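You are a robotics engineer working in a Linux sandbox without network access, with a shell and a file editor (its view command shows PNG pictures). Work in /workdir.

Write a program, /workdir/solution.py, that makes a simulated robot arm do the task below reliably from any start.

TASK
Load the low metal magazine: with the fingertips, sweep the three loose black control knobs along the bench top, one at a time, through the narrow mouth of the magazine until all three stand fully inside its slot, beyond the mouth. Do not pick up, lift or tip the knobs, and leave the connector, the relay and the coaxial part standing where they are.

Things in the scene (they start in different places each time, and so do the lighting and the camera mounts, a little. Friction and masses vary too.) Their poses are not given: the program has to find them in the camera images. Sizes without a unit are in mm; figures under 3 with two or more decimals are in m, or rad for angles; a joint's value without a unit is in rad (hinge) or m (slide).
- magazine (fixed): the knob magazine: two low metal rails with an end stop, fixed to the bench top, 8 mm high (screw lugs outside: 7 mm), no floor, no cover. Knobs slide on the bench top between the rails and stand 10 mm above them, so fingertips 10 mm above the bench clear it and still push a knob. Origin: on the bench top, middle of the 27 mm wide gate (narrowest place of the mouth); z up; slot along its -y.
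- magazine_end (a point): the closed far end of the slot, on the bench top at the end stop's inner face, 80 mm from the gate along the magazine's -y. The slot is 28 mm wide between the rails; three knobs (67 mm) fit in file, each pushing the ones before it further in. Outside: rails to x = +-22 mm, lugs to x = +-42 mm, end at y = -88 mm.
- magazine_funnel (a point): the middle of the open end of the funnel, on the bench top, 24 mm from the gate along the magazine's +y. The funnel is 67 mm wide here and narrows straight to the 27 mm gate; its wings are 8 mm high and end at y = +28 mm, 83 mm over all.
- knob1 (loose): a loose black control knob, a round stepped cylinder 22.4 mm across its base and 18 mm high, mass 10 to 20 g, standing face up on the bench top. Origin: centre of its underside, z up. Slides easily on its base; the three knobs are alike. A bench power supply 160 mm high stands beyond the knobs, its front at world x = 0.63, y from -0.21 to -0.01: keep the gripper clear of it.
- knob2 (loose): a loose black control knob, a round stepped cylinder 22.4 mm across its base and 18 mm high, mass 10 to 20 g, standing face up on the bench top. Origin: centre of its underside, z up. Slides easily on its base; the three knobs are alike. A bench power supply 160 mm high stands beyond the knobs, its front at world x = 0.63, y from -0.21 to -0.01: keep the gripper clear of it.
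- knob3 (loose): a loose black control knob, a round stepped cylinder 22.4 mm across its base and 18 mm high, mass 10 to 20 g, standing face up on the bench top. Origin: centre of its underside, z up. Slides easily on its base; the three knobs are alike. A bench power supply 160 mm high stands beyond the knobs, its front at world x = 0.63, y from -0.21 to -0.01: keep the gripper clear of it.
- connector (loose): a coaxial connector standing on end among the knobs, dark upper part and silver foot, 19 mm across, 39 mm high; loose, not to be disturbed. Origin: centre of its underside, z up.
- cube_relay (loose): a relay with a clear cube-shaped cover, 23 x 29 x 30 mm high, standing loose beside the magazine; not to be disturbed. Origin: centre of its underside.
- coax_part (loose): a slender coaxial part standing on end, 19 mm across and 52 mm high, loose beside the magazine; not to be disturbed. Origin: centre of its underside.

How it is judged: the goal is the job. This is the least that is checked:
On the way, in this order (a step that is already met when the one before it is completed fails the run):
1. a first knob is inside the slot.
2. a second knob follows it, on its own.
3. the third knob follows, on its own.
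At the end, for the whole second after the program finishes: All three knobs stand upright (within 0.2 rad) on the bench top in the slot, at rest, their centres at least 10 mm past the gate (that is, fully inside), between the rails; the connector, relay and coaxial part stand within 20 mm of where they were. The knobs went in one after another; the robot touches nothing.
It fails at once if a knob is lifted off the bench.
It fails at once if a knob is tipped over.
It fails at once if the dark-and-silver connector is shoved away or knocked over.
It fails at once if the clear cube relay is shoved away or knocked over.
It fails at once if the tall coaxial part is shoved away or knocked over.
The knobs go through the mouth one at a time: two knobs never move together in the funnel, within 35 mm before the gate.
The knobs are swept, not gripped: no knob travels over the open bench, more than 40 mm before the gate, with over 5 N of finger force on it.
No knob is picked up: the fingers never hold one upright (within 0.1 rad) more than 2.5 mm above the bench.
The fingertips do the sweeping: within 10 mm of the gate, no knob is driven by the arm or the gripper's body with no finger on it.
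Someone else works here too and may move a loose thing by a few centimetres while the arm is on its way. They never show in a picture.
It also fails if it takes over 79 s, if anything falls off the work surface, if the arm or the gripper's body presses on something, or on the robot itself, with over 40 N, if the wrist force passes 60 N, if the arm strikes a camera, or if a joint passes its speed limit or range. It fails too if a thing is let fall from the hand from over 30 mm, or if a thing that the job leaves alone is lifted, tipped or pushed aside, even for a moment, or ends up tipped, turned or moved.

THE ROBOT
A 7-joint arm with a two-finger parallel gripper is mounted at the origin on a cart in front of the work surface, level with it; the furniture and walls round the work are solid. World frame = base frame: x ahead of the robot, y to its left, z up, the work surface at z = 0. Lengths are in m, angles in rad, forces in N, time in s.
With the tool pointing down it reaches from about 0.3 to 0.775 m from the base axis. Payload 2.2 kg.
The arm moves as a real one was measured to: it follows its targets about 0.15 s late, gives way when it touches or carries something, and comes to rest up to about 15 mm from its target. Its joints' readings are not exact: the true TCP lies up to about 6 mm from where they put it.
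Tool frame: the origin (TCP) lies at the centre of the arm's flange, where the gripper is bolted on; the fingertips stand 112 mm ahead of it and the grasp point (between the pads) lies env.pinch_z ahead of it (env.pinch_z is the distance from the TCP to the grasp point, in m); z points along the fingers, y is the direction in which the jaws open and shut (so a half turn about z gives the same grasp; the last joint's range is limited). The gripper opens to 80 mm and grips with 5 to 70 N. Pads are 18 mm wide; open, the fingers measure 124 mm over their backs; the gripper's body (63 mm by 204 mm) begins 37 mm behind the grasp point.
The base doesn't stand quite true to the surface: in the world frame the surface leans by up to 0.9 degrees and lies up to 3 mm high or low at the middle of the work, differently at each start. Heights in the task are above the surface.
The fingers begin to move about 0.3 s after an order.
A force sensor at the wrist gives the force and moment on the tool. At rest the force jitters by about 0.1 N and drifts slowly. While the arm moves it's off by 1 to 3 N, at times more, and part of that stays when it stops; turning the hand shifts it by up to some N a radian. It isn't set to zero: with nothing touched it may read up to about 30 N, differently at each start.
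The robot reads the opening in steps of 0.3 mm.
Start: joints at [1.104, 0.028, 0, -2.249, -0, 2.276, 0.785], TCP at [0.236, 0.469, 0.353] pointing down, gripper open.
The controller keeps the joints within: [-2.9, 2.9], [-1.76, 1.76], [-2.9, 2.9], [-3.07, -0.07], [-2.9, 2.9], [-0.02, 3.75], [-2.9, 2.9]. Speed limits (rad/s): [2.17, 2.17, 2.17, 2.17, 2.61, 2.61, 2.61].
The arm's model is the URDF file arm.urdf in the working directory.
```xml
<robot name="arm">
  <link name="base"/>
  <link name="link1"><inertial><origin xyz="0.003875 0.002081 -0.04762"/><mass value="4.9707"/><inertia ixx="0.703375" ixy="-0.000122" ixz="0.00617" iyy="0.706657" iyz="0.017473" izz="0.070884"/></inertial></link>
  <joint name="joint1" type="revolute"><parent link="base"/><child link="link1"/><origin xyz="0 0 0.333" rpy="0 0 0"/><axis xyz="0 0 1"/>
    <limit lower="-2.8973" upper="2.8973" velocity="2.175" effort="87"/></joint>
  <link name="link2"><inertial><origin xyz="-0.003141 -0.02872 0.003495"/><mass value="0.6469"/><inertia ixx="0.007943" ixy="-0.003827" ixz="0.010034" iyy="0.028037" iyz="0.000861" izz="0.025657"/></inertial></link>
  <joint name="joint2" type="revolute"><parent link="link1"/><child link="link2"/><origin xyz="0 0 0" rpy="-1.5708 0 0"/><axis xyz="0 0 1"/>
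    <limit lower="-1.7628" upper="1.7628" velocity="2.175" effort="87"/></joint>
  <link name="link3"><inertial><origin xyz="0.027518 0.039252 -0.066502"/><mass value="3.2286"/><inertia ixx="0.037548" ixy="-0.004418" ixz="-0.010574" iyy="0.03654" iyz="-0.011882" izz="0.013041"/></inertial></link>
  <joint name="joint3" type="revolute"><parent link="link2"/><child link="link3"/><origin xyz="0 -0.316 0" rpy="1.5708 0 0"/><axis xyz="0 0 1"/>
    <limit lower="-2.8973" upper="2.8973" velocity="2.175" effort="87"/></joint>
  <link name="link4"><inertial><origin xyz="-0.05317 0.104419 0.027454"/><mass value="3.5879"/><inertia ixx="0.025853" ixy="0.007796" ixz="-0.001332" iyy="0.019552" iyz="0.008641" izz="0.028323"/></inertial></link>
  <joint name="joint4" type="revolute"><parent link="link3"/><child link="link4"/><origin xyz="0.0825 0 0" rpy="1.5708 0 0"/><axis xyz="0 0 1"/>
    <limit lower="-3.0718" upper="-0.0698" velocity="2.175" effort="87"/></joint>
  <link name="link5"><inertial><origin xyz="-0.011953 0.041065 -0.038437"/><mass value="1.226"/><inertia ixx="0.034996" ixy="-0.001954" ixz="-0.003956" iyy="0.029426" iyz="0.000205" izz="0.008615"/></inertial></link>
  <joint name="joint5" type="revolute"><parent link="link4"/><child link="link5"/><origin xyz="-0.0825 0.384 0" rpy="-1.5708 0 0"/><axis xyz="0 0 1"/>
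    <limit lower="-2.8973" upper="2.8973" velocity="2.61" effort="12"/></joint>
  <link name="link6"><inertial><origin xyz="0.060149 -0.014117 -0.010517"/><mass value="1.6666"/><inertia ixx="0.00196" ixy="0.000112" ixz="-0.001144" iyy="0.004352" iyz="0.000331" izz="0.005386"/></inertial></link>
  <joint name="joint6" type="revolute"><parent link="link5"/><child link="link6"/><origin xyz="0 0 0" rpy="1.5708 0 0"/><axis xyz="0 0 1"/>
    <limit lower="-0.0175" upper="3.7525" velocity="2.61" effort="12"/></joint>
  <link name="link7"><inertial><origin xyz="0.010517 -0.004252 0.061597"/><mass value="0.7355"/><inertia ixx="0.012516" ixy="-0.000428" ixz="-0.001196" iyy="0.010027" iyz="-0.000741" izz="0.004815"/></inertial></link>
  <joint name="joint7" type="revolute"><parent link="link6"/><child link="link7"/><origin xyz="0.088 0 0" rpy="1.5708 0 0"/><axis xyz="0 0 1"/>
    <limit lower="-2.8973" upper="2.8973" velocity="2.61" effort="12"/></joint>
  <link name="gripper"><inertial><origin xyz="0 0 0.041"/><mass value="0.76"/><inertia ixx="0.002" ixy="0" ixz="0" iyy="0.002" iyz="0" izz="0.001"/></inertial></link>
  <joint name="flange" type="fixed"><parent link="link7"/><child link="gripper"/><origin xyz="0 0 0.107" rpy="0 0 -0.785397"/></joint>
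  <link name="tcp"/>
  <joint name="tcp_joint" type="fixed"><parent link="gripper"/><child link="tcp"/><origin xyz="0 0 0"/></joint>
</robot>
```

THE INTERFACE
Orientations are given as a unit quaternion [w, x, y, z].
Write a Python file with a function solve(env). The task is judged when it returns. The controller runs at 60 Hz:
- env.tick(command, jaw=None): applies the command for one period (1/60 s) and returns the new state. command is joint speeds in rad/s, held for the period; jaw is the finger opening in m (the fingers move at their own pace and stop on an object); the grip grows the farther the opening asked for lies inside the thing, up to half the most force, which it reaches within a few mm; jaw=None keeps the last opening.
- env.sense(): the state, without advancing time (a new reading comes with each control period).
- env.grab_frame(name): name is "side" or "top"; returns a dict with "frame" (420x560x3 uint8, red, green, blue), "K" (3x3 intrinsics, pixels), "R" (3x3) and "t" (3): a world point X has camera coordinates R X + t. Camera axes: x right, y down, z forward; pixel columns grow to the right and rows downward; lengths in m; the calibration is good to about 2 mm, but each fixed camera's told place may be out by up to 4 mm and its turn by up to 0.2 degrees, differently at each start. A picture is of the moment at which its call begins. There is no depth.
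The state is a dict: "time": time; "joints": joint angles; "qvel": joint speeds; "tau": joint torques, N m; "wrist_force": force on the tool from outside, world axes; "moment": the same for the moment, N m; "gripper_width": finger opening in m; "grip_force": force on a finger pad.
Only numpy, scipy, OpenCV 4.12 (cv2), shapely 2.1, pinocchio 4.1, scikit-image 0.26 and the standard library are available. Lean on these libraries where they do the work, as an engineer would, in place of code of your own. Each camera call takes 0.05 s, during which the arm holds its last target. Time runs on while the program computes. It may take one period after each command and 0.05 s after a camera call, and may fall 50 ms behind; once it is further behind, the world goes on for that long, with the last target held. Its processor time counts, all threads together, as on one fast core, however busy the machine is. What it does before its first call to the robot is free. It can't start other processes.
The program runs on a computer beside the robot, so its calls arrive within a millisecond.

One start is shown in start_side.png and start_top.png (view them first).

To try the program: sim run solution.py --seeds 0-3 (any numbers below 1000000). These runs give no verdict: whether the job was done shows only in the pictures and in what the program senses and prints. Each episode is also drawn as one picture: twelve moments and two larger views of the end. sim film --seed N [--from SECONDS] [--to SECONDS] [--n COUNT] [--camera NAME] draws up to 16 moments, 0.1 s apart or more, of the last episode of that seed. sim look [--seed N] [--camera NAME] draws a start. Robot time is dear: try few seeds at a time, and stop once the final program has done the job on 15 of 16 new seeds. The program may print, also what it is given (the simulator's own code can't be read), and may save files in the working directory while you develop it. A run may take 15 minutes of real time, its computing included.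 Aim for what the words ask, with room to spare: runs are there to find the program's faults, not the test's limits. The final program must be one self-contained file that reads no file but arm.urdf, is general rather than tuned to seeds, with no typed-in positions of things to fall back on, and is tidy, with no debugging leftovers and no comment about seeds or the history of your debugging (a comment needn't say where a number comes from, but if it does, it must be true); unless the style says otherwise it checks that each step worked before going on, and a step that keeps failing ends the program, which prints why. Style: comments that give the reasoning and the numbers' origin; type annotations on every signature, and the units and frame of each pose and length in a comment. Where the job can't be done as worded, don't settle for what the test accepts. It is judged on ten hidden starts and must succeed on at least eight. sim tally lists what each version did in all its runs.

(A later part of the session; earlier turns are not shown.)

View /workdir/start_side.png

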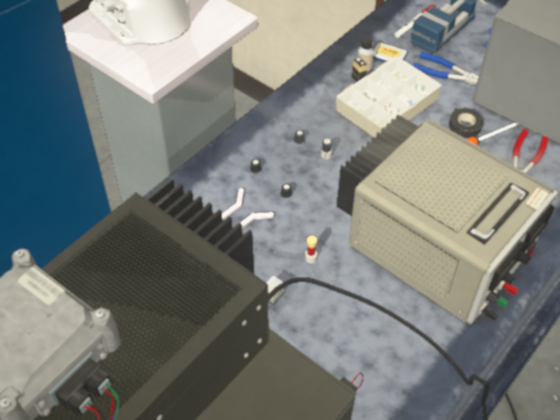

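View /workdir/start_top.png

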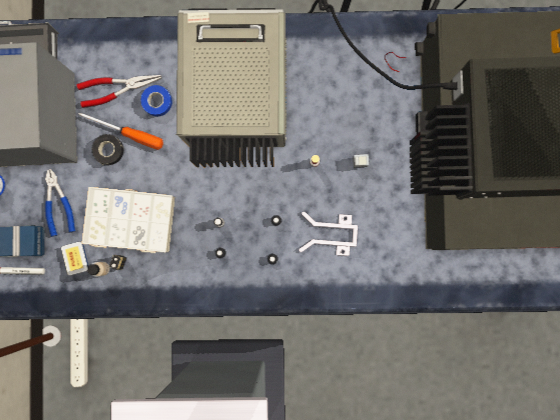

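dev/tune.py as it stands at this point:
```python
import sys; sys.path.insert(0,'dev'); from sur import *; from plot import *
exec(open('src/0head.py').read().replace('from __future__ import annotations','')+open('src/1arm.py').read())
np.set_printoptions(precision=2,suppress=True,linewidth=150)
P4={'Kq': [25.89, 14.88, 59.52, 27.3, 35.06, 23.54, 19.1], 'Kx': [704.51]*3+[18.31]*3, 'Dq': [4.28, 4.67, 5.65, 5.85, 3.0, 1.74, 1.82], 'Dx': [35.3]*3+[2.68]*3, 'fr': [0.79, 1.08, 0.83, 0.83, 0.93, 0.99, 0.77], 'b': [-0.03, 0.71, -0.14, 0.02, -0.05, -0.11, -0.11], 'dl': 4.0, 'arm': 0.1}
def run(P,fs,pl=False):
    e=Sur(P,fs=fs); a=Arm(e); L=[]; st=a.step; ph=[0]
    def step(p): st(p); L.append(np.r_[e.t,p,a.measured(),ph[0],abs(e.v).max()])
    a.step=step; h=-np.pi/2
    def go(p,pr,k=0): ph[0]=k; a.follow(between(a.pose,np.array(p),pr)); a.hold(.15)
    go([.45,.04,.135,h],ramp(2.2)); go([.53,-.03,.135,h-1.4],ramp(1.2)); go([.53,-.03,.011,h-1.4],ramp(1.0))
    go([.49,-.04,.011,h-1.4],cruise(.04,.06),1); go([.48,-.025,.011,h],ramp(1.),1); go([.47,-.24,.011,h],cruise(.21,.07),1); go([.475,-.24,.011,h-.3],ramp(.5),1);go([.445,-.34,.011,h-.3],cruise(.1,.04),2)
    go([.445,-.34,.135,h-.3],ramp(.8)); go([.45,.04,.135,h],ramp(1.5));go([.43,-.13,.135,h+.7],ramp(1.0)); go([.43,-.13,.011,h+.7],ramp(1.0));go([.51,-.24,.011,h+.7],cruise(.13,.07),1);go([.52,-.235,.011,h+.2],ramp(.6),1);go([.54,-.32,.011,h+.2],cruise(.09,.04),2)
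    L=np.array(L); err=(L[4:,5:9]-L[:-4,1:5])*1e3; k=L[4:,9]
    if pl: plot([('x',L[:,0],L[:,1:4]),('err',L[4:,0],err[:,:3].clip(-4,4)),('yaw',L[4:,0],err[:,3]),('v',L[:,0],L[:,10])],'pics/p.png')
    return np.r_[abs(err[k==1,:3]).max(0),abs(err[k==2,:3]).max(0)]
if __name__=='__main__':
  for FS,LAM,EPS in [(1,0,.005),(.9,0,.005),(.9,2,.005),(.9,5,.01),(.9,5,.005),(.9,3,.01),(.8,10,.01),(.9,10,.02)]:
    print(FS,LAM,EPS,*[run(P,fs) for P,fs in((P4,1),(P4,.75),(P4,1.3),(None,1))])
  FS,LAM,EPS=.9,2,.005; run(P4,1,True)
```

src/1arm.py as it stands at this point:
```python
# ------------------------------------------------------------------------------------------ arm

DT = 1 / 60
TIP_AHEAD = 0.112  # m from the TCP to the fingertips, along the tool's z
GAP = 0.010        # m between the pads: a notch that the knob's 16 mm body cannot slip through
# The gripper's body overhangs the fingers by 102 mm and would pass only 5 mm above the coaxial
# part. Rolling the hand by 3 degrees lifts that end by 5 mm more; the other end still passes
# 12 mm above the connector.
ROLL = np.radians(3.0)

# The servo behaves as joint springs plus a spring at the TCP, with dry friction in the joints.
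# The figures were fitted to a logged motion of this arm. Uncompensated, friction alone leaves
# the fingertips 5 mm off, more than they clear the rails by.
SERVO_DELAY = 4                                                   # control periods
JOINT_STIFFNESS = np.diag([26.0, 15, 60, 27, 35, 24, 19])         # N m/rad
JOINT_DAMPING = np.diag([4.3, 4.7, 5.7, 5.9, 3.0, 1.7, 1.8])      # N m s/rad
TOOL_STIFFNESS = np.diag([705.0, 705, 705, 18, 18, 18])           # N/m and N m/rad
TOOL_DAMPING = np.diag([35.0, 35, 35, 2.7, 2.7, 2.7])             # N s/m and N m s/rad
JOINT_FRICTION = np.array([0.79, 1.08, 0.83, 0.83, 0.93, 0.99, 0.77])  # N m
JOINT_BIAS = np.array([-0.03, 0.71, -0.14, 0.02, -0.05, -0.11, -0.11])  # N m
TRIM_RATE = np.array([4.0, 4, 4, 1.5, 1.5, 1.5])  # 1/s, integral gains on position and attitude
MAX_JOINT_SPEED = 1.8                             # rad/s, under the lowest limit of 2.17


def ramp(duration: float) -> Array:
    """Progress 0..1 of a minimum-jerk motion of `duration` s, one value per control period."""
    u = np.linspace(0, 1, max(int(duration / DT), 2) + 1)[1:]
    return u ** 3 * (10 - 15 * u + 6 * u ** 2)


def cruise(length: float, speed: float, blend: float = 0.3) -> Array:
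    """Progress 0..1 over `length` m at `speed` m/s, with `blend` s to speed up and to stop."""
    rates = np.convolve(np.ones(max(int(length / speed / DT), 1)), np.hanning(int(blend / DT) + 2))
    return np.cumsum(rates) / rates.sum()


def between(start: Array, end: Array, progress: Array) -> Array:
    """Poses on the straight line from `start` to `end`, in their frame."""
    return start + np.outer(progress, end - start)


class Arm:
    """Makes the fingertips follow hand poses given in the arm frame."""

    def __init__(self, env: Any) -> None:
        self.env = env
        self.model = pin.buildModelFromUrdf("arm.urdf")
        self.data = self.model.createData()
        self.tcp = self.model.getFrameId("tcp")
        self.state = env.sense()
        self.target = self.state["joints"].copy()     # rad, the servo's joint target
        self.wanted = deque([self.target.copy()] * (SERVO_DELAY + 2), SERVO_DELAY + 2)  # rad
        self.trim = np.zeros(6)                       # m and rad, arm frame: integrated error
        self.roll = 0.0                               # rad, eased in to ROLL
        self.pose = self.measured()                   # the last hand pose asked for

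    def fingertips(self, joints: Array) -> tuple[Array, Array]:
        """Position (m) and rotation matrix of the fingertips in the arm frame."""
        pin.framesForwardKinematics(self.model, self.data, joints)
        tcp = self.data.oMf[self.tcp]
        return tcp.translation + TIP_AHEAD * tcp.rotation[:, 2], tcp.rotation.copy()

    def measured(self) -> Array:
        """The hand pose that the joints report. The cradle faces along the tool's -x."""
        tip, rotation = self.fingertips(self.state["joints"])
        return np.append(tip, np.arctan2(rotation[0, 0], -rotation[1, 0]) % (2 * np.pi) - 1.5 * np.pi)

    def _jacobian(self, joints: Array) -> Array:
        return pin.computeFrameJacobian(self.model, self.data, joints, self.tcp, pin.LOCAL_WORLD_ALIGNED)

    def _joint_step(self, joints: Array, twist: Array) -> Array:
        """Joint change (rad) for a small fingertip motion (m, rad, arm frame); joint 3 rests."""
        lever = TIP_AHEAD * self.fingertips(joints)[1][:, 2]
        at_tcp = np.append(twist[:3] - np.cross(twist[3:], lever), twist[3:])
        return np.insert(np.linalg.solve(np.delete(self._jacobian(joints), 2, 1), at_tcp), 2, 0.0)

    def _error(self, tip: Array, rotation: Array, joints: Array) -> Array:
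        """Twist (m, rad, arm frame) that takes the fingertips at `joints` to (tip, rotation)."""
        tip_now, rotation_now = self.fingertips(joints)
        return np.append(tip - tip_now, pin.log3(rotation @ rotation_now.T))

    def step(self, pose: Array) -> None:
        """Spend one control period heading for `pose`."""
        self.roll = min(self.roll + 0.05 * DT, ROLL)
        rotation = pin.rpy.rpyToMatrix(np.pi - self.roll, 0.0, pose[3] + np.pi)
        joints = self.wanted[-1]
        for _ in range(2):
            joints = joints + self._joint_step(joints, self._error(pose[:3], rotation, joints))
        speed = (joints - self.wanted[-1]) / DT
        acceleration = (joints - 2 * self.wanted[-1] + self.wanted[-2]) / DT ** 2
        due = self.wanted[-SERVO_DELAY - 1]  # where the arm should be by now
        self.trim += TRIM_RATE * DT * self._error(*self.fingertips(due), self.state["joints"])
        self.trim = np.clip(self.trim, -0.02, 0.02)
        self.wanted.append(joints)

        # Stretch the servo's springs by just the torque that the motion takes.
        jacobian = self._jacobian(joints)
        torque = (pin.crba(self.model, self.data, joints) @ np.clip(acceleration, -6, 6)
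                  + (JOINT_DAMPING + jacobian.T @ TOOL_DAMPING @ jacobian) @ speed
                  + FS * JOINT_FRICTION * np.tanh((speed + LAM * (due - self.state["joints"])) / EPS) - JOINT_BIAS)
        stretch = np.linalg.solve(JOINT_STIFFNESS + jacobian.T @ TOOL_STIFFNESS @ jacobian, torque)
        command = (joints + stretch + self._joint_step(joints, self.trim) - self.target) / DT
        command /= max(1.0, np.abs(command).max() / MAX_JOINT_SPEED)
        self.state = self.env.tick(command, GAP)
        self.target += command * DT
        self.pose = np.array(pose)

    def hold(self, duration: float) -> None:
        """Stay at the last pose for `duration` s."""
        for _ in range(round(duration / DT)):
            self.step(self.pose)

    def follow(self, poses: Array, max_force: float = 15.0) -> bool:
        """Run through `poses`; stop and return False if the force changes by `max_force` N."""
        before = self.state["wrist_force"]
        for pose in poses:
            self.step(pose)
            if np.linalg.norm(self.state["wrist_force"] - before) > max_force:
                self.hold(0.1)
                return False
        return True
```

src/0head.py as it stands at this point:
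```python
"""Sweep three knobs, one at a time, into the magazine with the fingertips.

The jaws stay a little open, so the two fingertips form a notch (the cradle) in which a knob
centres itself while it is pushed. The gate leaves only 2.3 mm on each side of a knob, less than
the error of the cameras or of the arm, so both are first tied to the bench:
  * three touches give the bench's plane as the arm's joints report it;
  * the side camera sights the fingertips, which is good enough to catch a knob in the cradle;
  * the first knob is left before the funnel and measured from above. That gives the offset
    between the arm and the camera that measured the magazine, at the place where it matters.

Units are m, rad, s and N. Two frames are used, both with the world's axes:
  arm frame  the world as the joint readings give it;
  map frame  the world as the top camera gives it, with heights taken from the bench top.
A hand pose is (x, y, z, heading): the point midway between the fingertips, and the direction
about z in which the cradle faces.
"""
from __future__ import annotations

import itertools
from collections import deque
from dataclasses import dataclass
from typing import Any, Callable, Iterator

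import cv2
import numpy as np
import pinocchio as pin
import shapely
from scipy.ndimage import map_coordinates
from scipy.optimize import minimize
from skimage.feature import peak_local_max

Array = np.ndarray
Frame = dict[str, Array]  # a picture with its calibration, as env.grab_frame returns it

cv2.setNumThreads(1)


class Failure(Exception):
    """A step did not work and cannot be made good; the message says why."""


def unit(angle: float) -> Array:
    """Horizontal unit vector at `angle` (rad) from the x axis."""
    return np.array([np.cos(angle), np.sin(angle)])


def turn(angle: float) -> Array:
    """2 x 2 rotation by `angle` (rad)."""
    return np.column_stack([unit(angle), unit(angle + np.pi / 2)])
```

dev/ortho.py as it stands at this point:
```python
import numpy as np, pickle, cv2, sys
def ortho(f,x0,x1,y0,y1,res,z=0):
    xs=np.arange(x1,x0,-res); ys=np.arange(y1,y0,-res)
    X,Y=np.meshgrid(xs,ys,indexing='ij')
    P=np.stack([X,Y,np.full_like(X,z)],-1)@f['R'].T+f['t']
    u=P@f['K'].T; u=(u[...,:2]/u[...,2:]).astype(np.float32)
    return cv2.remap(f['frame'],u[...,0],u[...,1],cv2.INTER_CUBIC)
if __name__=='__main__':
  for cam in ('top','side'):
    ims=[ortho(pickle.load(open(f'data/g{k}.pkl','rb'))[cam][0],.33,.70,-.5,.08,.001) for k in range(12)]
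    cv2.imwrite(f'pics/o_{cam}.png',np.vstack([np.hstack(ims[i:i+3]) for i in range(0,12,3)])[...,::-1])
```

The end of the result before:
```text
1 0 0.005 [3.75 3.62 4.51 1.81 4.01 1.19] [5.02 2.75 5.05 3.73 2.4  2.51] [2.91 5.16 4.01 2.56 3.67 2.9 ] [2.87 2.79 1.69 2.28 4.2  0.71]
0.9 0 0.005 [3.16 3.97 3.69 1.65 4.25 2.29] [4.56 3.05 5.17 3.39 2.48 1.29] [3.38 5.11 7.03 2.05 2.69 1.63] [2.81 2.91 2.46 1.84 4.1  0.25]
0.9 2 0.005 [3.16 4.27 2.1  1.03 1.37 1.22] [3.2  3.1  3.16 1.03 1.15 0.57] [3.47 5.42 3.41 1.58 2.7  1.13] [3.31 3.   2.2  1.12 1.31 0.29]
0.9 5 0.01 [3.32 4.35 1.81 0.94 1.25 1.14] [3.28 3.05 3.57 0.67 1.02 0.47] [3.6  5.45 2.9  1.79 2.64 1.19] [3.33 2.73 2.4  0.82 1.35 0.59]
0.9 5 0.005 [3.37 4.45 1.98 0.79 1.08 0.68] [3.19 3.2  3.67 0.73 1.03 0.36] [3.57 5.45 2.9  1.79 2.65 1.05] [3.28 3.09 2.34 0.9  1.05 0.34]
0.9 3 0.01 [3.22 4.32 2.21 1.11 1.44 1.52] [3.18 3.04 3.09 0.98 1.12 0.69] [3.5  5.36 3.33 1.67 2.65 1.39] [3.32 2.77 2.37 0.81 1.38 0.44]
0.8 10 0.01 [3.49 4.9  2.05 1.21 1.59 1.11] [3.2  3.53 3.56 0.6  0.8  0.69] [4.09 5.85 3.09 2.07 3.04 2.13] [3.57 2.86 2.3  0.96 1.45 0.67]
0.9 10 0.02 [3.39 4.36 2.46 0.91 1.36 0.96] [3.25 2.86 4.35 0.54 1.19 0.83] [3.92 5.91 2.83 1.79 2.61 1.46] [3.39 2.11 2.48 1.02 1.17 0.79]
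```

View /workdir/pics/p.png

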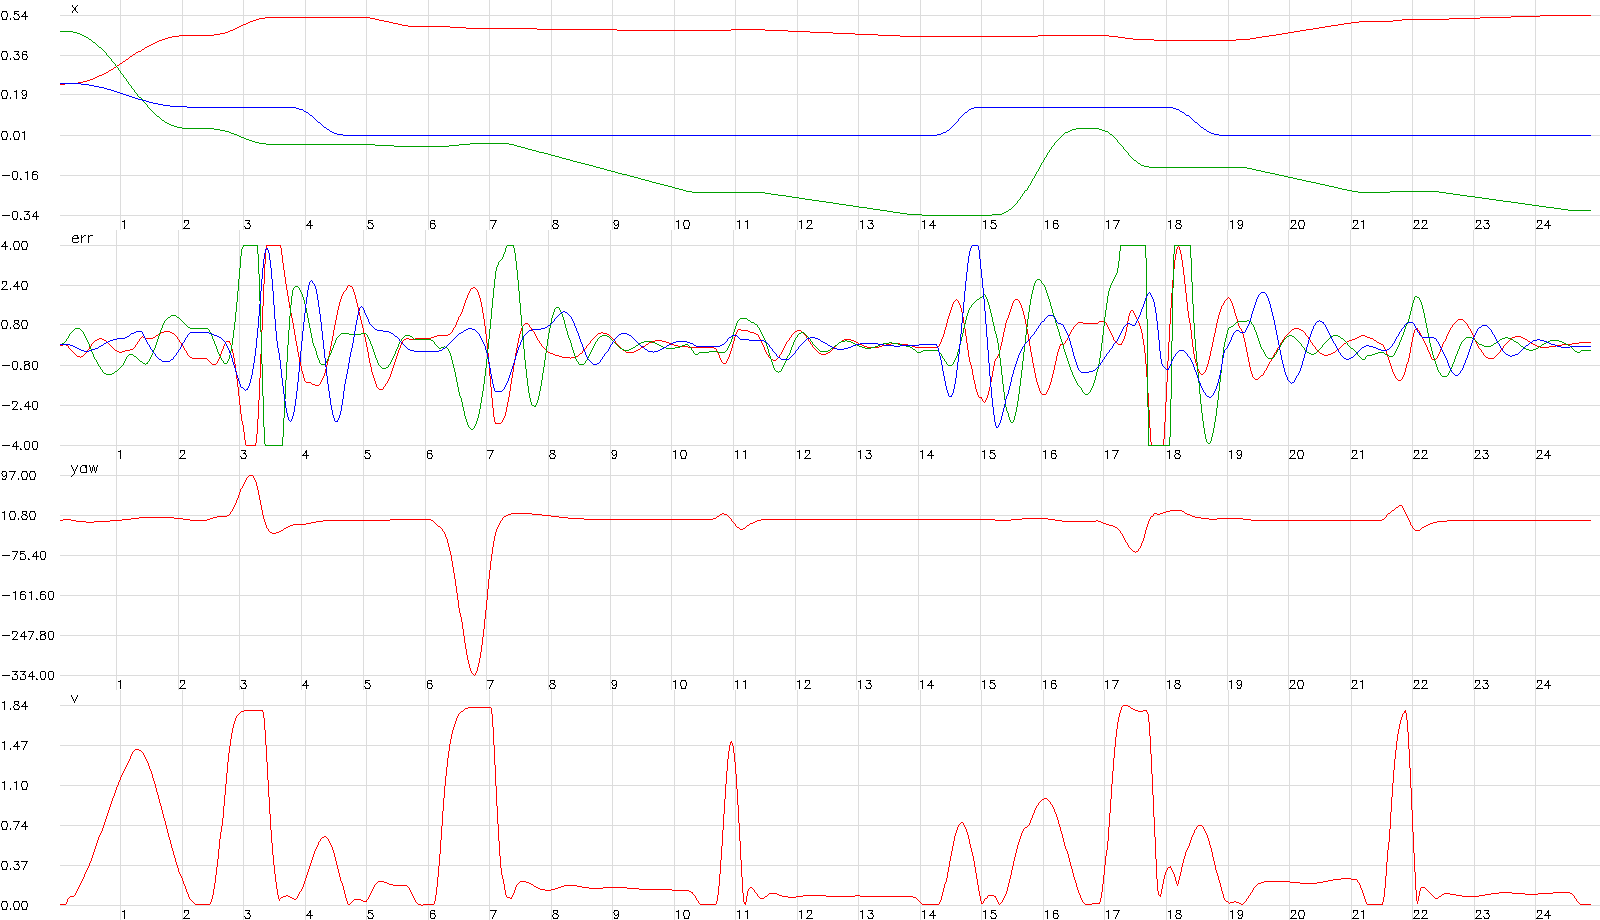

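```bash
cd /workdir; python3 - <<'E'
s=open('src/1arm.py').read()
s=s.replace("""@ jacobian) @ speed
""","""@ jacobian) @ (speed + KD * ((due - self.wanted[-SERVO_DELAY - 3]) / DT - self.state["qvel"]) + KP * (due - self.state["joints"]))
""").replace("(SERVO_DELAY + 2), SERVO_DELAY + 2","(SERVO_DELAY + 3), SERVO_DELAY + 3")
open('src/1arm.py','w').write(s)
s=open('dev/tune.py').read()
s=s.replace("h-1.4],ramp(1.2)","h-1.4],ramp(2.0)").replace("h],ramp(1.),1","h],ramp(2.),1").replace("h+.7],ramp(1.0)); go([.43,-.13,.011","h+.7],ramp(1.4)); go([.43,-.13,.011").replace("ramp(.6),1","ramp(.8),1").replace("ramp(.5),1","ramp(.6),1")
s=s[:s.index("if __name__")]+'''
def ev(x,pl=False):
    global FS,LAM,EPS,KD,KP,TRIM_RATE
    FS,LAM,EPS,KD,KP,a,b=x; TRIM_RATE=np.repeat([a,b],3)
    R=np.array([run(P,fs,pl and fs==1 and P is P4) for P,fs in((P4,1),(P4,.8),(P4,1.25),(None,1),(dict(P4,dl=5),1))]); return R
if __name__=='__main__':
    import multiprocessing as mp
    rng=np.random.default_rng(0); mu=np.log([.9,5,.007,.4,1,2.5,1]); sd=np.array([.1,.6,.6,.6,.8,.4,.6])
    with mp.Pool(4) as p:
      for it in range(5):
        X=mu+sd*rng.normal(size=(32,7)); R=p.map(ev,np.exp(X)); c=np.array([(r*[1,1,1,1,1,2]).mean() for r in R]); i=np.argsort(c)[:7]; mu=X[i].mean(0); sd=.6*sd+.4*X[i].std(0); print(c[i[0]],np.exp(mu).round(4).tolist())
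    print(ev(np.exp(mu),True))
'''
open('dev/tune.py','w').write(s)
E
time OMP_NUM_THREADS=1 python3 dev/tune.py
```

View /workdir/pics/p.png

```text
0.953913396780073 [0.9612, 5.3627, 0.0052, 0.5017, 1.3982, 1.5606, 1.3889]
0.8525682424989997 [0.9597, 5.8445, 0.0029, 0.4867, 3.1988, 1.3304, 1.5744]
0.7391964479938179 [0.9497, 4.4483, 0.0025, 0.5393, 6.5066, 1.1054, 1.3345]
0.7087465806379397 [0.9635, 3.9181, 0.002, 0.7252, 5.7363, 0.819, 1.2521]
0.7165674295752412 [0.9368, 3.8875, 0.0017, 0.8628, 5.4554, 0.6587, 1.4312]
[[0.5  0.73 0.41 0.1  0.51 0.13]
 [0.81 0.76 0.96 0.36 0.37 0.32]
 [1.19 1.23 1.02 0.65 1.04 0.37]
 [0.72 1.31 0.74 0.21 0.5  0.22]
 [1.45 1.71 0.71 0.24 0.75 0.15]]

real	3m33.971s
user	13m51.355s
sys	0m0.492s
```

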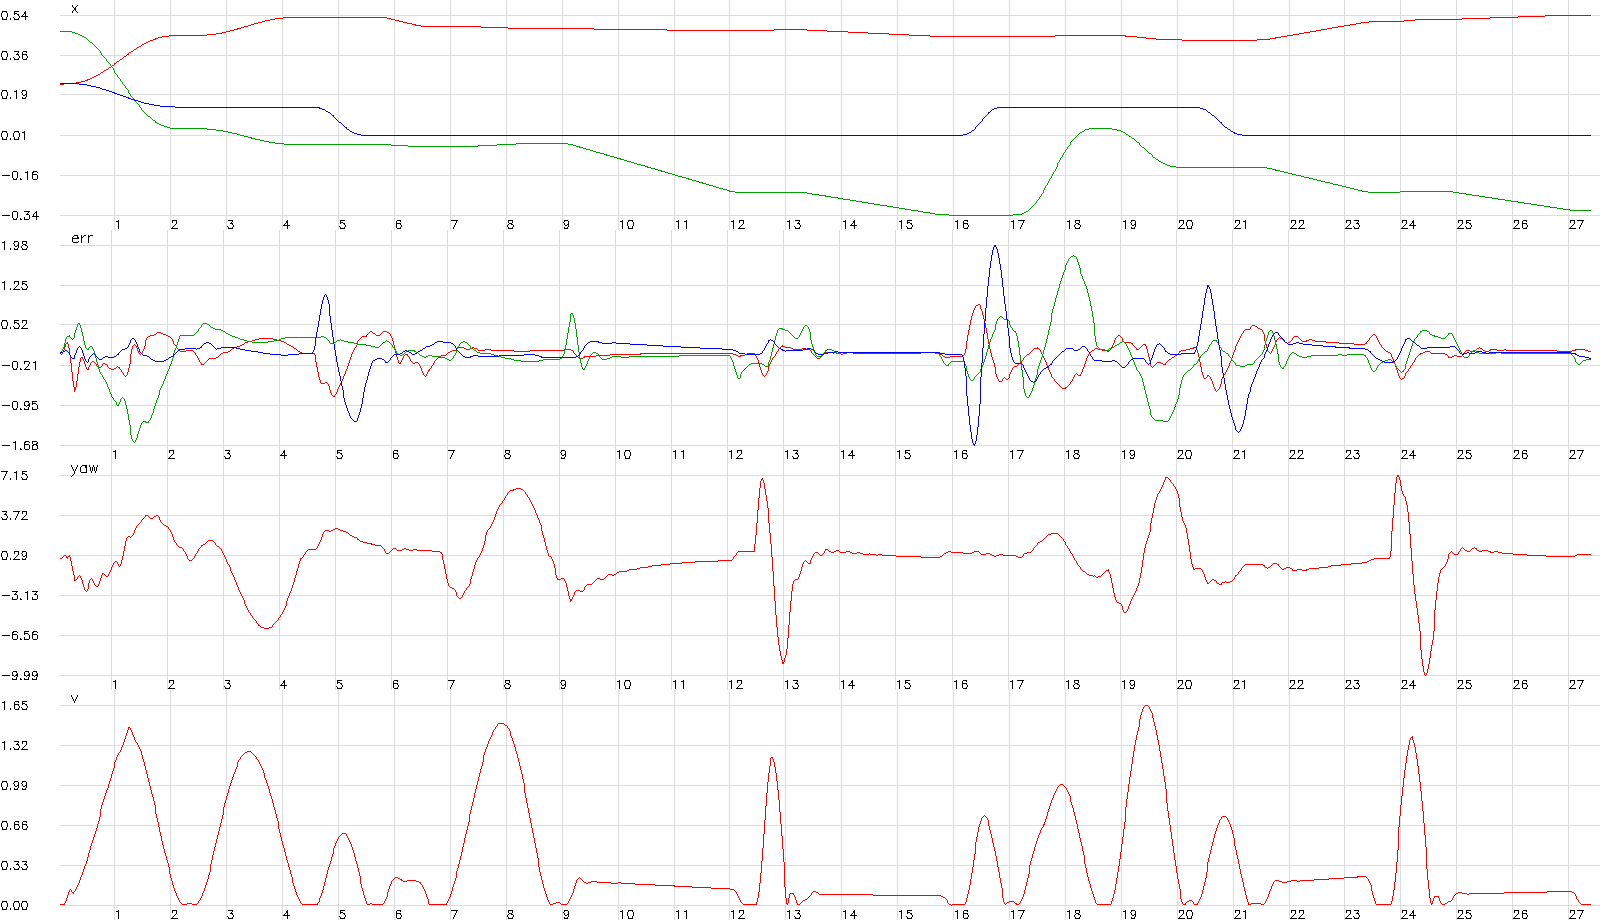

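```bash
cd /workdir; python3 - <<'E'
s=open('src/1arm.py').read()
a=s.index("        # Stretch the servo's"); b=s.index("        stretch = ")
s=s[:a]+'''        # Stretch the servo's springs by the torque that the motion takes, plus a pull on the error.
        behind = due - self.state["joints"]
        too_slow = (due - self.wanted[-SERVO_DELAY - 3]) / DT - self.state["qvel"]
        jacobian = self._jacobian(joints)
        damping = JOINT_DAMPING + jacobian.T @ TOOL_DAMPING @ jacobian
        torque = (pin.crba(self.model, self.data, joints) @ np.clip(acceleration, -6, 6)
                  + damping @ (speed + SPEED_GAIN * too_slow + CATCH_UP_RATE * behind)
                  + 0.95 * JOINT_FRICTION * np.tanh((speed + CATCH_UP_RATE * behind) / CREEP_SPEED)
                  - JOINT_BIAS)
'''+s[b:]
s=s.replace('''TRIM_RATE = np.array([4.0, 4, 4, 1.5, 1.5, 1.5])  # 1/s, integral gains on position and attitude
MAX_JOINT_SPEED = 1.8                             # rad/s, under the lowest limit of 2.17
''','''# Feedback gains, tuned on that model with its friction varied by about a quarter.
CATCH_UP_RATE = 4.5    # 1/s, on the joint error
SPEED_GAIN = 0.6       # on the joint speed error
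TRIM_RATE = 1.2        # 1/s, integral gain on the fingertips' error
CREEP_SPEED = 0.003    # rad/s over which the friction torque changes sign
MAX_JOINT_SPEED = 1.8  # rad/s, under the lowest limit of 2.17
''')
open('src/1arm.py','w').write(s)
E
cat > src/2vision.py <<'E'
# --------------------------------------------------------------------------------------- vision

KNOB_RADIUS = 0.0112       # m, of the base
CONNECTOR_RADIUS = 0.0095  # m
RAIL_HEIGHT = 0.008        # m
# The part of the bench that is searched (x from, x to, y from, y to; m, world): the open strip
# between the robot and the power supply.
BENCH = (0.37, 0.61, -0.42, 0.02)

# A thing's look is a list of convex solids (corner points in m from its origin, grey level 0..1),
# painted in order. Sizes that the task does not give were measured in the pictures.
Look = list[tuple[Array, float]]
BENCH_GREY = 0.6


def cylinder(radius: float, bottom: float, top: float) -> Array:
    """Rim points of an upright cylinder about the origin; all in m."""
    rim = radius * unit(np.linspace(0, 2 * np.pi, 24, endpoint=False))
    return np.vstack([np.vstack([rim, np.full(24, z)]).T for z in (bottom, top)])


KNOB: Look = [(cylinder(KNOB_RADIUS, 0, 0.004), 0.1), (cylinder(0.0083, 0.004, 0.018), 0.1),
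              (cylinder(0.006, 0.018, 0.018), 1.0)]
CONNECTOR: Look = [(cylinder(CONNECTOR_RADIUS, 0, 0.017), 0.6), (cylinder(0.008, 0.017, 0.039), 0.1),
                   (cylinder(0.0065, 0.039, 0.039), 1.0)]


def fingertip_look(heading: float) -> Look:
    """The lowest 18 mm of both fingers: black pads 7.5 mm thick on white backs 5 mm thick."""
    look = []
    for side in (-1, 1):
        for inner, outer, grey in ((0.0075, 0.0125, 0.8), (0.0, 0.0075, 0.1)):
            corners = np.array(list(itertools.product(
                (-0.009, 0.009), (side * (GAP / 2 + inner), side * (GAP / 2 + outer)), (0.0, 0.018))))
            corners[:, :2] = corners[:, :2] @ turn(heading).T
            look.append((corners, grey))
    return look


class View:
    """One picture and its camera. Points are in m in the world as this camera is calibrated."""

    def __init__(self, frame: Frame) -> None:
        self.grey = frame["frame"].astype(np.float32).mean(axis=2)
        self.K, self.R, self.t = frame["K"], frame["R"], frame["t"]
        self.position = -self.R.T @ self.t

    def pixel(self, points: Array) -> Array:
        """(column, row) at which points appear."""
        scaled = (points @ self.R.T + self.t) @ self.K.T
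        return scaled[..., :2] / scaled[..., 2:]

    def point(self, pixel: Array, height: float) -> Array:
        """The point at z = `height` that appears at (column, row)."""
        ray = self.R.T @ np.linalg.solve(self.K, np.append(pixel, 1.0))
        return self.position + ray * (height - self.position[2]) / ray[2]

    def _template(self, look: Look, origin: Array, border: int) -> tuple[Array, Array, Array]:
        """Draw a thing at `origin`: picture, mask with `border` pixels of bench, corner pixel."""
        fine = 6  # drawn six times larger, so that edges fall between pixels
        outlines = [self.pixel(corners + origin) for corners, _ in look]
        corner = np.floor(np.vstack(outlines).min(axis=0)).astype(int) - 3
        width, height = np.ceil(np.vstack(outlines).max(axis=0)).astype(int) + 4 - corner
        canvas = np.tile(np.float32([BENCH_GREY, 0, 0]), (height * fine, width * fine, 1))
        for outline, (_, grey) in zip(outlines, look):
            hull = cv2.convexHull(np.round(((outline - corner + 0.5) * fine - 0.5) * 16).astype(np.int32))
            cv2.fillConvexPoly(canvas, hull, (grey, 1, 0), shift=4)
        canvas = cv2.resize(canvas, (width, height), interpolation=cv2.INTER_AREA)
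        mask = cv2.dilate(np.float32(canvas[..., 1] > 0.7), None, iterations=border)
        return cv2.GaussianBlur(canvas[..., 0], (0, 0), 0.7), mask, corner

    def _scores(self, template: Array, mask: Array, corner: Array, reach: int) -> Array:
        """Correlation of the template for shifts of up to `reach` pixels each way."""
        size = np.array(template.shape[::-1]) + 2 * reach
        window = cv2.getRectSubPix(self.grey, tuple(size), tuple(corner - reach + (size - 1) / 2))
        return np.nan_to_num(cv2.matchTemplate(window, template, cv2.TM_CCOEFF_NORMED, mask=mask), posinf=0)

    def locate(self, look: Look, origin: Array, reach: int, border: int = 2) -> tuple[Array, float]:
        """Best place (m, same height) within `reach` pixels of `origin`, and its correlation.

        The last pass leaves out the bench round the thing, where its shadow would pull the match.
        """
        best = 0.0
        for span, margin in ((reach, border), (1, 0)):
            scores = self._scores(*self._template(look, origin, margin), span + 1)
            row, column = np.add(np.unravel_index(scores[1:-1, 1:-1].argmax(), (2 * span + 1,) * 2), 1)
            best = best or float(scores[row, column])
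            shift = np.array([column, row]) - span - 1.0
            for axis, (a, b, c) in enumerate((scores[row, column - 1:column + 2], scores[row - 1:row + 2, column])):
                shift[axis] += np.clip((c - a) / max(2 * (2 * b - a - c), 1e-6), -0.5, 0.5)
            origin = self.point(self.pixel(origin) + shift, origin[2])
        return origin, best

    def candidates(self, look: Look, threshold: float) -> list[Array]:
        """Rough places (m, z = 0) on the searched bench that correlate above `threshold`."""
        middle = np.array([np.mean(BENCH[:2]), np.mean(BENCH[2:]), 0.0])
        template, mask, corner = self._template(look, middle, 2)
        reach = 115  # pixels: half the length of the searched bench
        peaks = peak_local_max(self._scores(template, mask, corner, reach), 3, threshold)
        places = [self.point(self.pixel(middle) + peak[::-1] - reach, 0.0) for peak in peaks]
        return [p for p in places if BENCH[0] < p[0] < BENCH[1] and BENCH[2] < p[1] < BENCH[3]]


def magazine_outline() -> shapely.Polygon:
    """The magazine seen from above, in m in its own frame."""
    half = shapely.Polygon(1e-3 * np.array([
        (0, -80), (14, -80), (14, -1), (13.5, 0), (36.5, 27.6), (41.5, 23.5), (22, -1),
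        (22, -49), (42, -49), (42, -75), (22, -75), (22, -88), (0, -88)]))
    half = half.difference(shapely.Point(0.034, -0.062).buffer(0.004))  # the dark screw head
    return half.union(shapely.transform(half, lambda xy: xy * (-1, 1)))


@dataclass
class Magazine:
    gate: Array   # m, map frame
    angle: float  # rad, of its x axis from the map's

    def to_map(self, local: Array) -> Array:
        """Points (m) from the magazine's frame to the map frame."""
        return self.gate + np.asarray(local) @ turn(self.angle).T

    def to_local(self, place: Array) -> Array:
        """Points (m) from the map frame to the magazine's frame."""
        return (place - self.gate) @ turn(self.angle)

    @property
    def inward(self) -> float:
        """Heading (rad, map frame) from the gate into the slot."""
        return self.angle - np.pi / 2

    def holds(self, knob: Array) -> bool:
        """Whether a knob (centre in m, map frame) stands wholly in the slot."""
        x, y = self.to_local(knob)
        return abs(x) < 0.007 and -0.080 < y < -KNOB_RADIUS


def find_magazine(top: View) -> Magazine:
    """Fit the bright outline to the top picture: a coarse search, then a local refinement."""
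    outline = magazine_outline()
    grid = np.mgrid[-0.046:0.047:0.0015, -0.092:0.033:0.0015].reshape(2, -1).T
    grid = grid[shapely.dwithin(outline, shapely.points(grid), 0.004)]
    inside = shapely.distance(outline.boundary, shapely.points(grid))
    inside *= np.where(shapely.contains_xy(outline, grid), 1, -1)
    shade = np.tanh(inside / 0.0012)  # the picture blurs an edge over about a pixel, 2 mm

    def brightness(places: Array) -> Array:
        pixels = top.pixel(np.insert(places, 2, RAIL_HEIGHT, axis=-1))
        return map_coordinates(top.grey, [pixels[..., 1], pixels[..., 0]], order=1)

    cell = 0.002
    cells = np.moveaxis(np.mgrid[BENCH[0]:BENCH[1] + 0.05:cell, BENCH[2] - 0.03:BENCH[3]:cell], 0, -1)
    plan = brightness(cells)
    patch = np.moveaxis(np.mgrid[-35:36, -50:26], 0, -1) * cell
    trials = []
    for angle in np.arange(-0.7, 0.71, 0.05):
        template = np.float32(shapely.contains_xy(outline, patch @ turn(angle)))
        _, score, _, (column, row) = cv2.minMaxLoc(cv2.matchTemplate(plan, template, cv2.TM_CCOEFF_NORMED))
        trials.append((score, *(cells[row, column] - patch[0, 0]), angle))
    coarse = np.array(max(trials)[1:])

    def mismatch(pose: Array) -> float:
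        return -np.corrcoef(brightness(Magazine(pose[:2], pose[2]).to_map(grid)), shade)[0, 1]

    simplex = coarse + np.vstack([np.zeros(3), np.diag([0.002, 0.002, 0.03])])
    fit = minimize(mismatch, coarse, method="Nelder-Mead", options={"initial_simplex": simplex, "xatol": 3e-5})
    if fit.fun > -0.7:
        raise Failure(f"the magazine was not found (best correlation {-fit.fun:.2f})")
    return Magazine(fit.x[:2], fit.x[2])


E
cat > dev/v1.py <<'E'
import sys,pickle,time; sys.path.insert(0,'dev')
exec(open('src/0head.py').read().replace('from __future__ import annotations','')+open('src/1arm.py').read()+open('src/2vision.py').read().replace("    return Magazine(fit.x","    print(fit.fun);return Magazine(fit.x"))
np.set_printoptions(precision=1,suppress=True,linewidth=150)
S=[]
for k in range(12):
    D=pickle.load(open(f'data/g{k}.pkl','rb')); T=View(D['top'][0]); V=View(D['side'][0])
    t=time.time(); m=find_magazine(T); print(k,m.gate*1e3,round(m.angle,4),time.time()-t); t=time.time()
    for c in T.candidates(KNOB,.4):
        a,sa=T.locate(KNOB,c,2); b,sb=T.locate(CONNECTOR,c,3); a2,sa2=V.locate(KNOB,a,8); b2,sb2=V.locate(CONNECTOR,b,8)
        print('   ',a[:2]*1e3,'K %.2f %.2f C %.2f %.2f'%(sa,sa2,sb,sb2),(a2-a)[:2]*1e3,(b2-b)[:2]*1e3)
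        if sa>.6: S.append((T,V,a,a2,b,b2,sa+sa2>sb+sb2))
    print('  t',time.time()-t)
def fk(x): x=x*1e-3; return [(cylinder(KNOB_RADIUS, 0, x[0]), 0.1), (np.vstack([cylinder(x[1], x[0], x[0]),cylinder(x[2], .018, 0.018)]), 0.1),(cylinder(x[3], 0.018, 0.018), 1.0)]
def fc(x): x=x*1e-3; return [(cylinder(.0095, 0, x[0]), x[3]*100), (cylinder(x[1], x[0], .039), 0.1),(cylinder(x[2], 0.039, 0.039), 1.0)]
def sc(l,kn): 
    r=[]
    for T,V,a,a2,b,b2,isk in S:
        if isk==kn: r+=[T.locate(l,a if kn else b,1)[1],V.locate(l,a2 if kn else b2,1)[1]]
    return -np.mean(r)
for f,x0,kn in((fk,[4,8.3,8.3,6],True),(fc,[17,8,6.5,6],False)):
    x0=np.array(x0,float); r=minimize(lambda x:sc(f(x),kn),x0,method='Nelder-Mead',options=dict(maxfev=80,initial_simplex=x0+np.vstack([np.zeros(4),np.diag([2,1,1,1])]))); print(r.x,r.fun,sc(f(x0),kn))
E
OMP_NUM_THREADS=1 python3 dev/v1.py
```

```text
Traceback (most recent call last):
  File "/workdir/dev/v1.py", line 7, in <module>
    t=time.time(); m=find_magazine(T); print(k,m.gate*1e3,round(m.angle,4),time.time()-t); t=time.time()
                     ~~~~~~~~~~~~~^^^
  File "<string>", line 349, in find_magazine
Failure: the magazine was not found (best correlation 0.05)
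```

```bash
cd /workdir; cat > dev/dbg.py <<'E'
import sys,pickle,time; sys.path.insert(0,'dev')
exec(open('src/0head.py').read().replace('from __future__ import annotations','')+open('src/1arm.py').read()+open('src/2vision.py').read().replace("    def mismatch","    print(sorted(trials)[-3:],plan.shape,template.sum(),shade.min(),shade.max(),outline.is_valid,outline.area)\n    def mismatch"))
D=pickle.load(open(f'data/g0.pkl','rb')); T=View(D['top'][0]); find_magazine(T)
E
python3 dev/dbg.py
```

```text
[(1.0, np.float64(0.44), np.float64(-0.35), np.float64(-0.5999999999999999)), (1.0, np.float64(0.44), np.float64(-0.35), np.float64(-0.5499999999999998)), (1.0, np.float64(0.44), np.float64(-0.35), np.float64(-0.4999999999999998))] (146, 235) 5.0 -0.9974579674738372 0.9999967608116616 True 0.003023680448302528
Traceback (most recent call last):
  File "/workdir/dev/dbg.py", line 3, in <module>
    D=pickle.load(open(f'data/g0.pkl','rb')); T=View(D['top'][0]); find_magazine(T)
                                                                   ~~~~~~~~~~~~~^^^
  File "<string>", line 350, in find_magazine
Failure: the magazine was not found (best correlation 0.05)
```

```bash
cd /workdir; sed -i 's/shapely.contains_xy(outline, patch @ turn(angle))/shapely.contains_xy(outline, *np.moveaxis(patch @ turn(angle), -1, 0))/' src/2vision.py; OMP_NUM_THREADS=1 python3 dev/v1.py
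```

```text
-0.9443279142605021
0 [ 512.3 -303.1] -0.2929 0.04636406898498535
    [ 516.4 -142.8] K 0.93 0.92 C 0.79 0.94 [-6.9  5.4] [ 4.6 -9.1]
    [ 453.2 -143.8] K 0.89 0.92 C 0.78 0.92 [-7.2  5.6] [ 4.2 -9. ]
    [526.5 -52. ] K 0.93 0.93 C 0.76 0.95 [-7.7  5.8] [ 3.9 -9. ]
    [454.3 -75.7] K 0.76 0.54 C 0.83 0.89 [-18.5  18.5] [-7.   4.5]
    [ 551.8 -292.2] K 0.41 0.54 C 0.56 0.31 [16.   0.5] [-10.7 -13.1]
  t 0.04783487319946289
-0.927787490097807
1 [ 498.7 -258.1] 0.2674 0.042752981185913086
    [ 435.5 -163.9] K 0.95 0.95 C 0.83 0.70 [ 3.8 -4.6] [ 15.5 -18.1]
    [ 511.1 -183.8] K 0.92 0.96 C 0.78 0.54 [ 4.3 -5.2] [ 14.6 -17.6]
    [436.1 -35.5] K 0.94 0.95 C 0.76 0.83 [ 3.8 -4.6] [ 15.5 -18.6]
    [499.4 -52.7] K 0.74 0.89 C 0.81 0.93 [-6.5  8.1] [ 5.  -6.3]
    [ 547.9 -298.9] K 0.44 0.47 C 0.51 0.37 [-17.5  -4.3] [ -3.7 -18.4]
    [ 459.4 -246.8] K 0.40 0.36 C 0.54 0.32 [ 2.1 16.6] [-28.9   6.8]
  t 0.05285048484802246
-0.8698680524550751
2 [ 520.5 -271. ] -0.1328 0.042703866958618164
    [ 430.9 -170.5] K 0.86 0.93 C 0.67 0.92 [-2.7  0.2] [ 10.  -13.9]
    [ 498.  -139.9] K 0.88 0.94 C 0.74 0.89 [-3.   1.2] [  9.3 -13.1]
    [508.5 -55.3] K 0.81 0.92 C 0.75 0.92 [-3.8  2.2] [  8.4 -12.2]
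    [440.7 -28.4] K 0.85 0.84 C 0.78 0.81 [-16.9  16.6] [-3.7  1.4]
    [ 477.4 -317.8] K 0.43 0.55 C 0.49 0.46 [-6.2 22.4] [-13.4   5.8]
    [597.2 -94.2] K 0.58 0.44 C 0.56 0.37 [21.6 -7. ] [-14.9  -0.1]
  t 0.05109405517578125
-0.9028735181639381
3 [ 470.9 -308.9] 0.0483 0.042159318923950195
    [ 518.9 -187.7] K 0.92 0.94 C 0.79 0.86 [4.  0.5] [ 15.  -13.3]
    [ 432.3 -172. ] K 0.94 0.94 C 0.82 0.84 [ 5.4 -0.4] [ 16.8 -13.9]
    [440.5 -54.4] K 0.92 0.94 C 0.79 0.90 [ 5.6 -0.6] [ 16.8 -14.8]
    [505.6 -48.7] K 0.79 0.84 C 0.81 0.89 [-5.7 13.3] [ 5.9 -1.6]
    [ 434.1 -288.9] K 0.41 0.60 C 0.53 0.38 [12.4 -9.6] [  4.2 -24.2]
    [449.4 -31.1] K 0.26 0.85 C 0.36 0.45 [ -3.3 -23.9] [17.2 -0.5]
  t 0.05118513107299805
-0.9143762994122023
4 [ 486.7 -300.1] -0.2463 0.04411482810974121
    [ 448.4 -152.8] K 0.88 0.91 C 0.75 0.90 [-0.5  0.7] [ 11.6 -13.2]
    [ 508.8 -156.2] K 0.87 0.92 C 0.81 0.92 [-0.8  1.1] [ 11.2 -12.9]
    [529.6 -44.5] K 0.87 0.91 C 0.78 0.90 [-1.9  2.1] [  9.7 -12.6]
    [444.2 -42.4] K 0.70 0.84 C 0.77 0.83 [-13.6  15.1] [-0.8  0.1]
    [601.1 -92.8] K 0.55 0.49 C 0.51 0.39 [-16.7  12.8] [-10.2  -2.7]
  t 0.043579816818237305
-0.8981763454725575
5 [ 526.9 -287.8] -0.2562 0.04205322265625
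    [ 519.3 -161.5] K 0.86 0.94 C 0.65 0.93 [-0.  -0.8] [ 11.1 -14.2]
    [ 441.3 -169.5] K 0.86 0.95 C 0.72 0.91 [-0.6 -0.9] [ 11.  -14.3]
    [437.4 -38.8] K 0.85 0.96 C 0.73 0.92 [-1.4 -0.4] [ 10.  -14.3]
    [523.7 -29.6] K 0.81 0.87 C 0.75 0.84 [-11.4  13.2] [ 0.2 -1.4]
  t 0.038092613220214844
-0.9032598601418159
6 [ 504.4 -301.4] -0.0747 0.045670270919799805
    [ 518.7 -185.4] K 0.86 0.94 C 0.65 0.92 [1.5 7.2] [12.8 -6.4]
    [ 455.6 -159.9] K 0.85 0.94 C 0.72 0.92 [1.4 7.7] [12.9 -6.1]
    [499.4 -70.6] K 0.88 0.95 C 0.70 0.92 [1.6 7.1] [12.9 -6.9]
    [430.2 -29.1] K 0.84 0.83 C 0.85 0.89 [-9.4 22. ] [2.4 7.1]
    [ 461.6 -367.9] K 0.36 0.45 C 0.45 0.28 [-5.4 -7.4] [  2.8 -21. ]
    [599.1 -95.5] K 0.57 0.44 C 0.53 0.40 [-13.2  18.2] [-2.2  4.4]
  t 0.05215144157409668
-0.8901029023242094
7 [ 486.9 -261.3] 0.172 0.04197430610656738
    [ 499.3 -166.6] K 0.86 0.92 C 0.67 0.81 [ 1.1 -3.1] [ 13.1 -16.8]
    [ 450.8 -171. ] K 0.79 0.94 C 0.63 0.86 [ 0.8 -2.9] [ 13.2 -16.5]
    [433.8 -70.7] K 0.89 0.95 C 0.74 0.90 [ 0.9 -3.2] [ 13.5 -17.2]
    [505.  -48.8] K 0.82 0.83 C 0.80 0.85 [-10.4   9.9] [ 2.2 -5.1]
    [ 460.1 -318.8] K 0.46 0.58 C 0.51 0.45 [-8.  14.2] [-15.9  -1.3]
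    [ 447.9 -245.5] K 0.40 0.30 C 0.53 0.48 [ -2.  -20.8] [-22.8   0. ]
    [448.5 -27.4] K 0.43 0.49 C 0.57 0.43 [ 5.2 10.6] [17.4 -3.4]
    [ 413.5 -385.5] K 0.51 0.44 C 0.53 0.25 [-4.  -6.4] [  6.3 -21. ]
  t 0.06682157516479492
-0.9096262975443326
8 [ 510.7 -265.8] -0.1632 0.0421748161315918
    [ 522.7 -166.2] K 0.88 0.95 C 0.71 0.90 [-5.   1.6] [  6.5 -13.1]
    [ 438.9 -146.2] K 0.86 0.94 C 0.70 0.93 [-5.   1.7] [  6.9 -13.3]
    [437.6 -57.4] K 0.91 0.95 C 0.76 0.92 [-5.4  2.2] [  6.5 -12.9]
    [529.2 -37.3] K 0.80 0.73 C 0.79 0.83 [-16.6  18. ] [-4.8  2. ]
    [451.1 -26.4] K 0.38 0.48 C 0.54 0.42 [-2.7 16.1] [10.1  1.6]
    [ 537.6 -323.1] K 0.36 0.41 C 0.38 0.46 [-4.6 10.9] [-16.2  -3.8]
  t 0.05239462852478027
-0.911589852765162
9 [ 531.5 -300.8] 0.1635 0.044388532638549805
    [ 453.4 -142.3] K 0.88 0.95 C 0.70 0.91 [-9.6  0.1] [  2.8 -14.2]
    [ 503.4 -166.4] K 0.86 0.95 C 0.75 0.89 [-9.3  0.1] [  3.1 -14.1]
    [512.2 -42.9] K 0.88 0.95 C 0.80 0.92 [-9.8 -0.3] [  2.4 -14.9]
    [435.7 -33.9] K 0.74 0.78 C 0.81 0.86 [-22.2  14.3] [-9.2 -0.9]
    [ 492.8 -284.9] K 0.55 0.57 C 0.59 0.42 [-17.4  -1.7] [ -1.8 -18.5]
  t 0.04508638381958008
-0.9483629881438326
10 [ 532.3 -305.4] -0.2117 0.04287409782409668
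    [ 510.6 -140.2] K 0.94 0.96 C 0.82 0.92 [-5.4  6.6] [ 6.6 -7.4]
    [445.3 -39.9] K 0.92 0.97 C 0.79 0.93 [-6.7  7.5] [ 5.4 -6.9]
    [ 443.4 -181.2] K 0.86 0.96 C 0.84 0.93 [-5.6  6.4] [ 6.6 -7.5]
    [503.1 -38.1] K 0.75 0.41 C 0.79 0.91 [-16.4  20. ] [-5.5  6.6]
  t 0.03749728202819824
-0.9196544990145821
11 [ 469. -290.] -0.2827 0.044022321701049805
    [ 519.7 -159.9] K 0.83 0.94 C 0.84 0.69 [ 6.3 -0.1] [ 17.9 -14. ]
    [ 428.1 -144.7] K 0.83 0.92 C 0.81 0.71 [ 6.6 -1.1] [ 18.6 -15.2]
    [440.8 -67.7] K 0.83 0.93 C 0.78 0.79 [ 6.6 -0.8] [ 18.6 -15.1]
    [512.5 -53.3] K 0.72 0.88 C 0.83 0.90 [-5.1 13.7] [ 6.9 -1.1]
    [ 441.4 -259. ] K 0.46 0.30 C 0.55 0.66 [ -3.1 -22.7] [-18.6  12.2]
    [444.  -28.4] K 0.39 0.50 C 0.58 0.44 [ 9.6 12.6] [22.5 -0.8]
    [ 430.4 -363.6] K 0.32 0.42 C 0.37 0.42 [ -5.9 -17.1] [ 4.5 19. ]
    [ 508.3 -279.4] K 0.45 0.65 C 0.57 0.16 [ -0.9 -16.9] [ 9.1 15.5]
  t 0.0647878646850586
[-0.  10.4  6.8  5.4] -0.9507485521145356 -0.9272043001957428
[19.9  7.5  6.3  4.9] -0.8907878994941711 -0.8630221353636848
```

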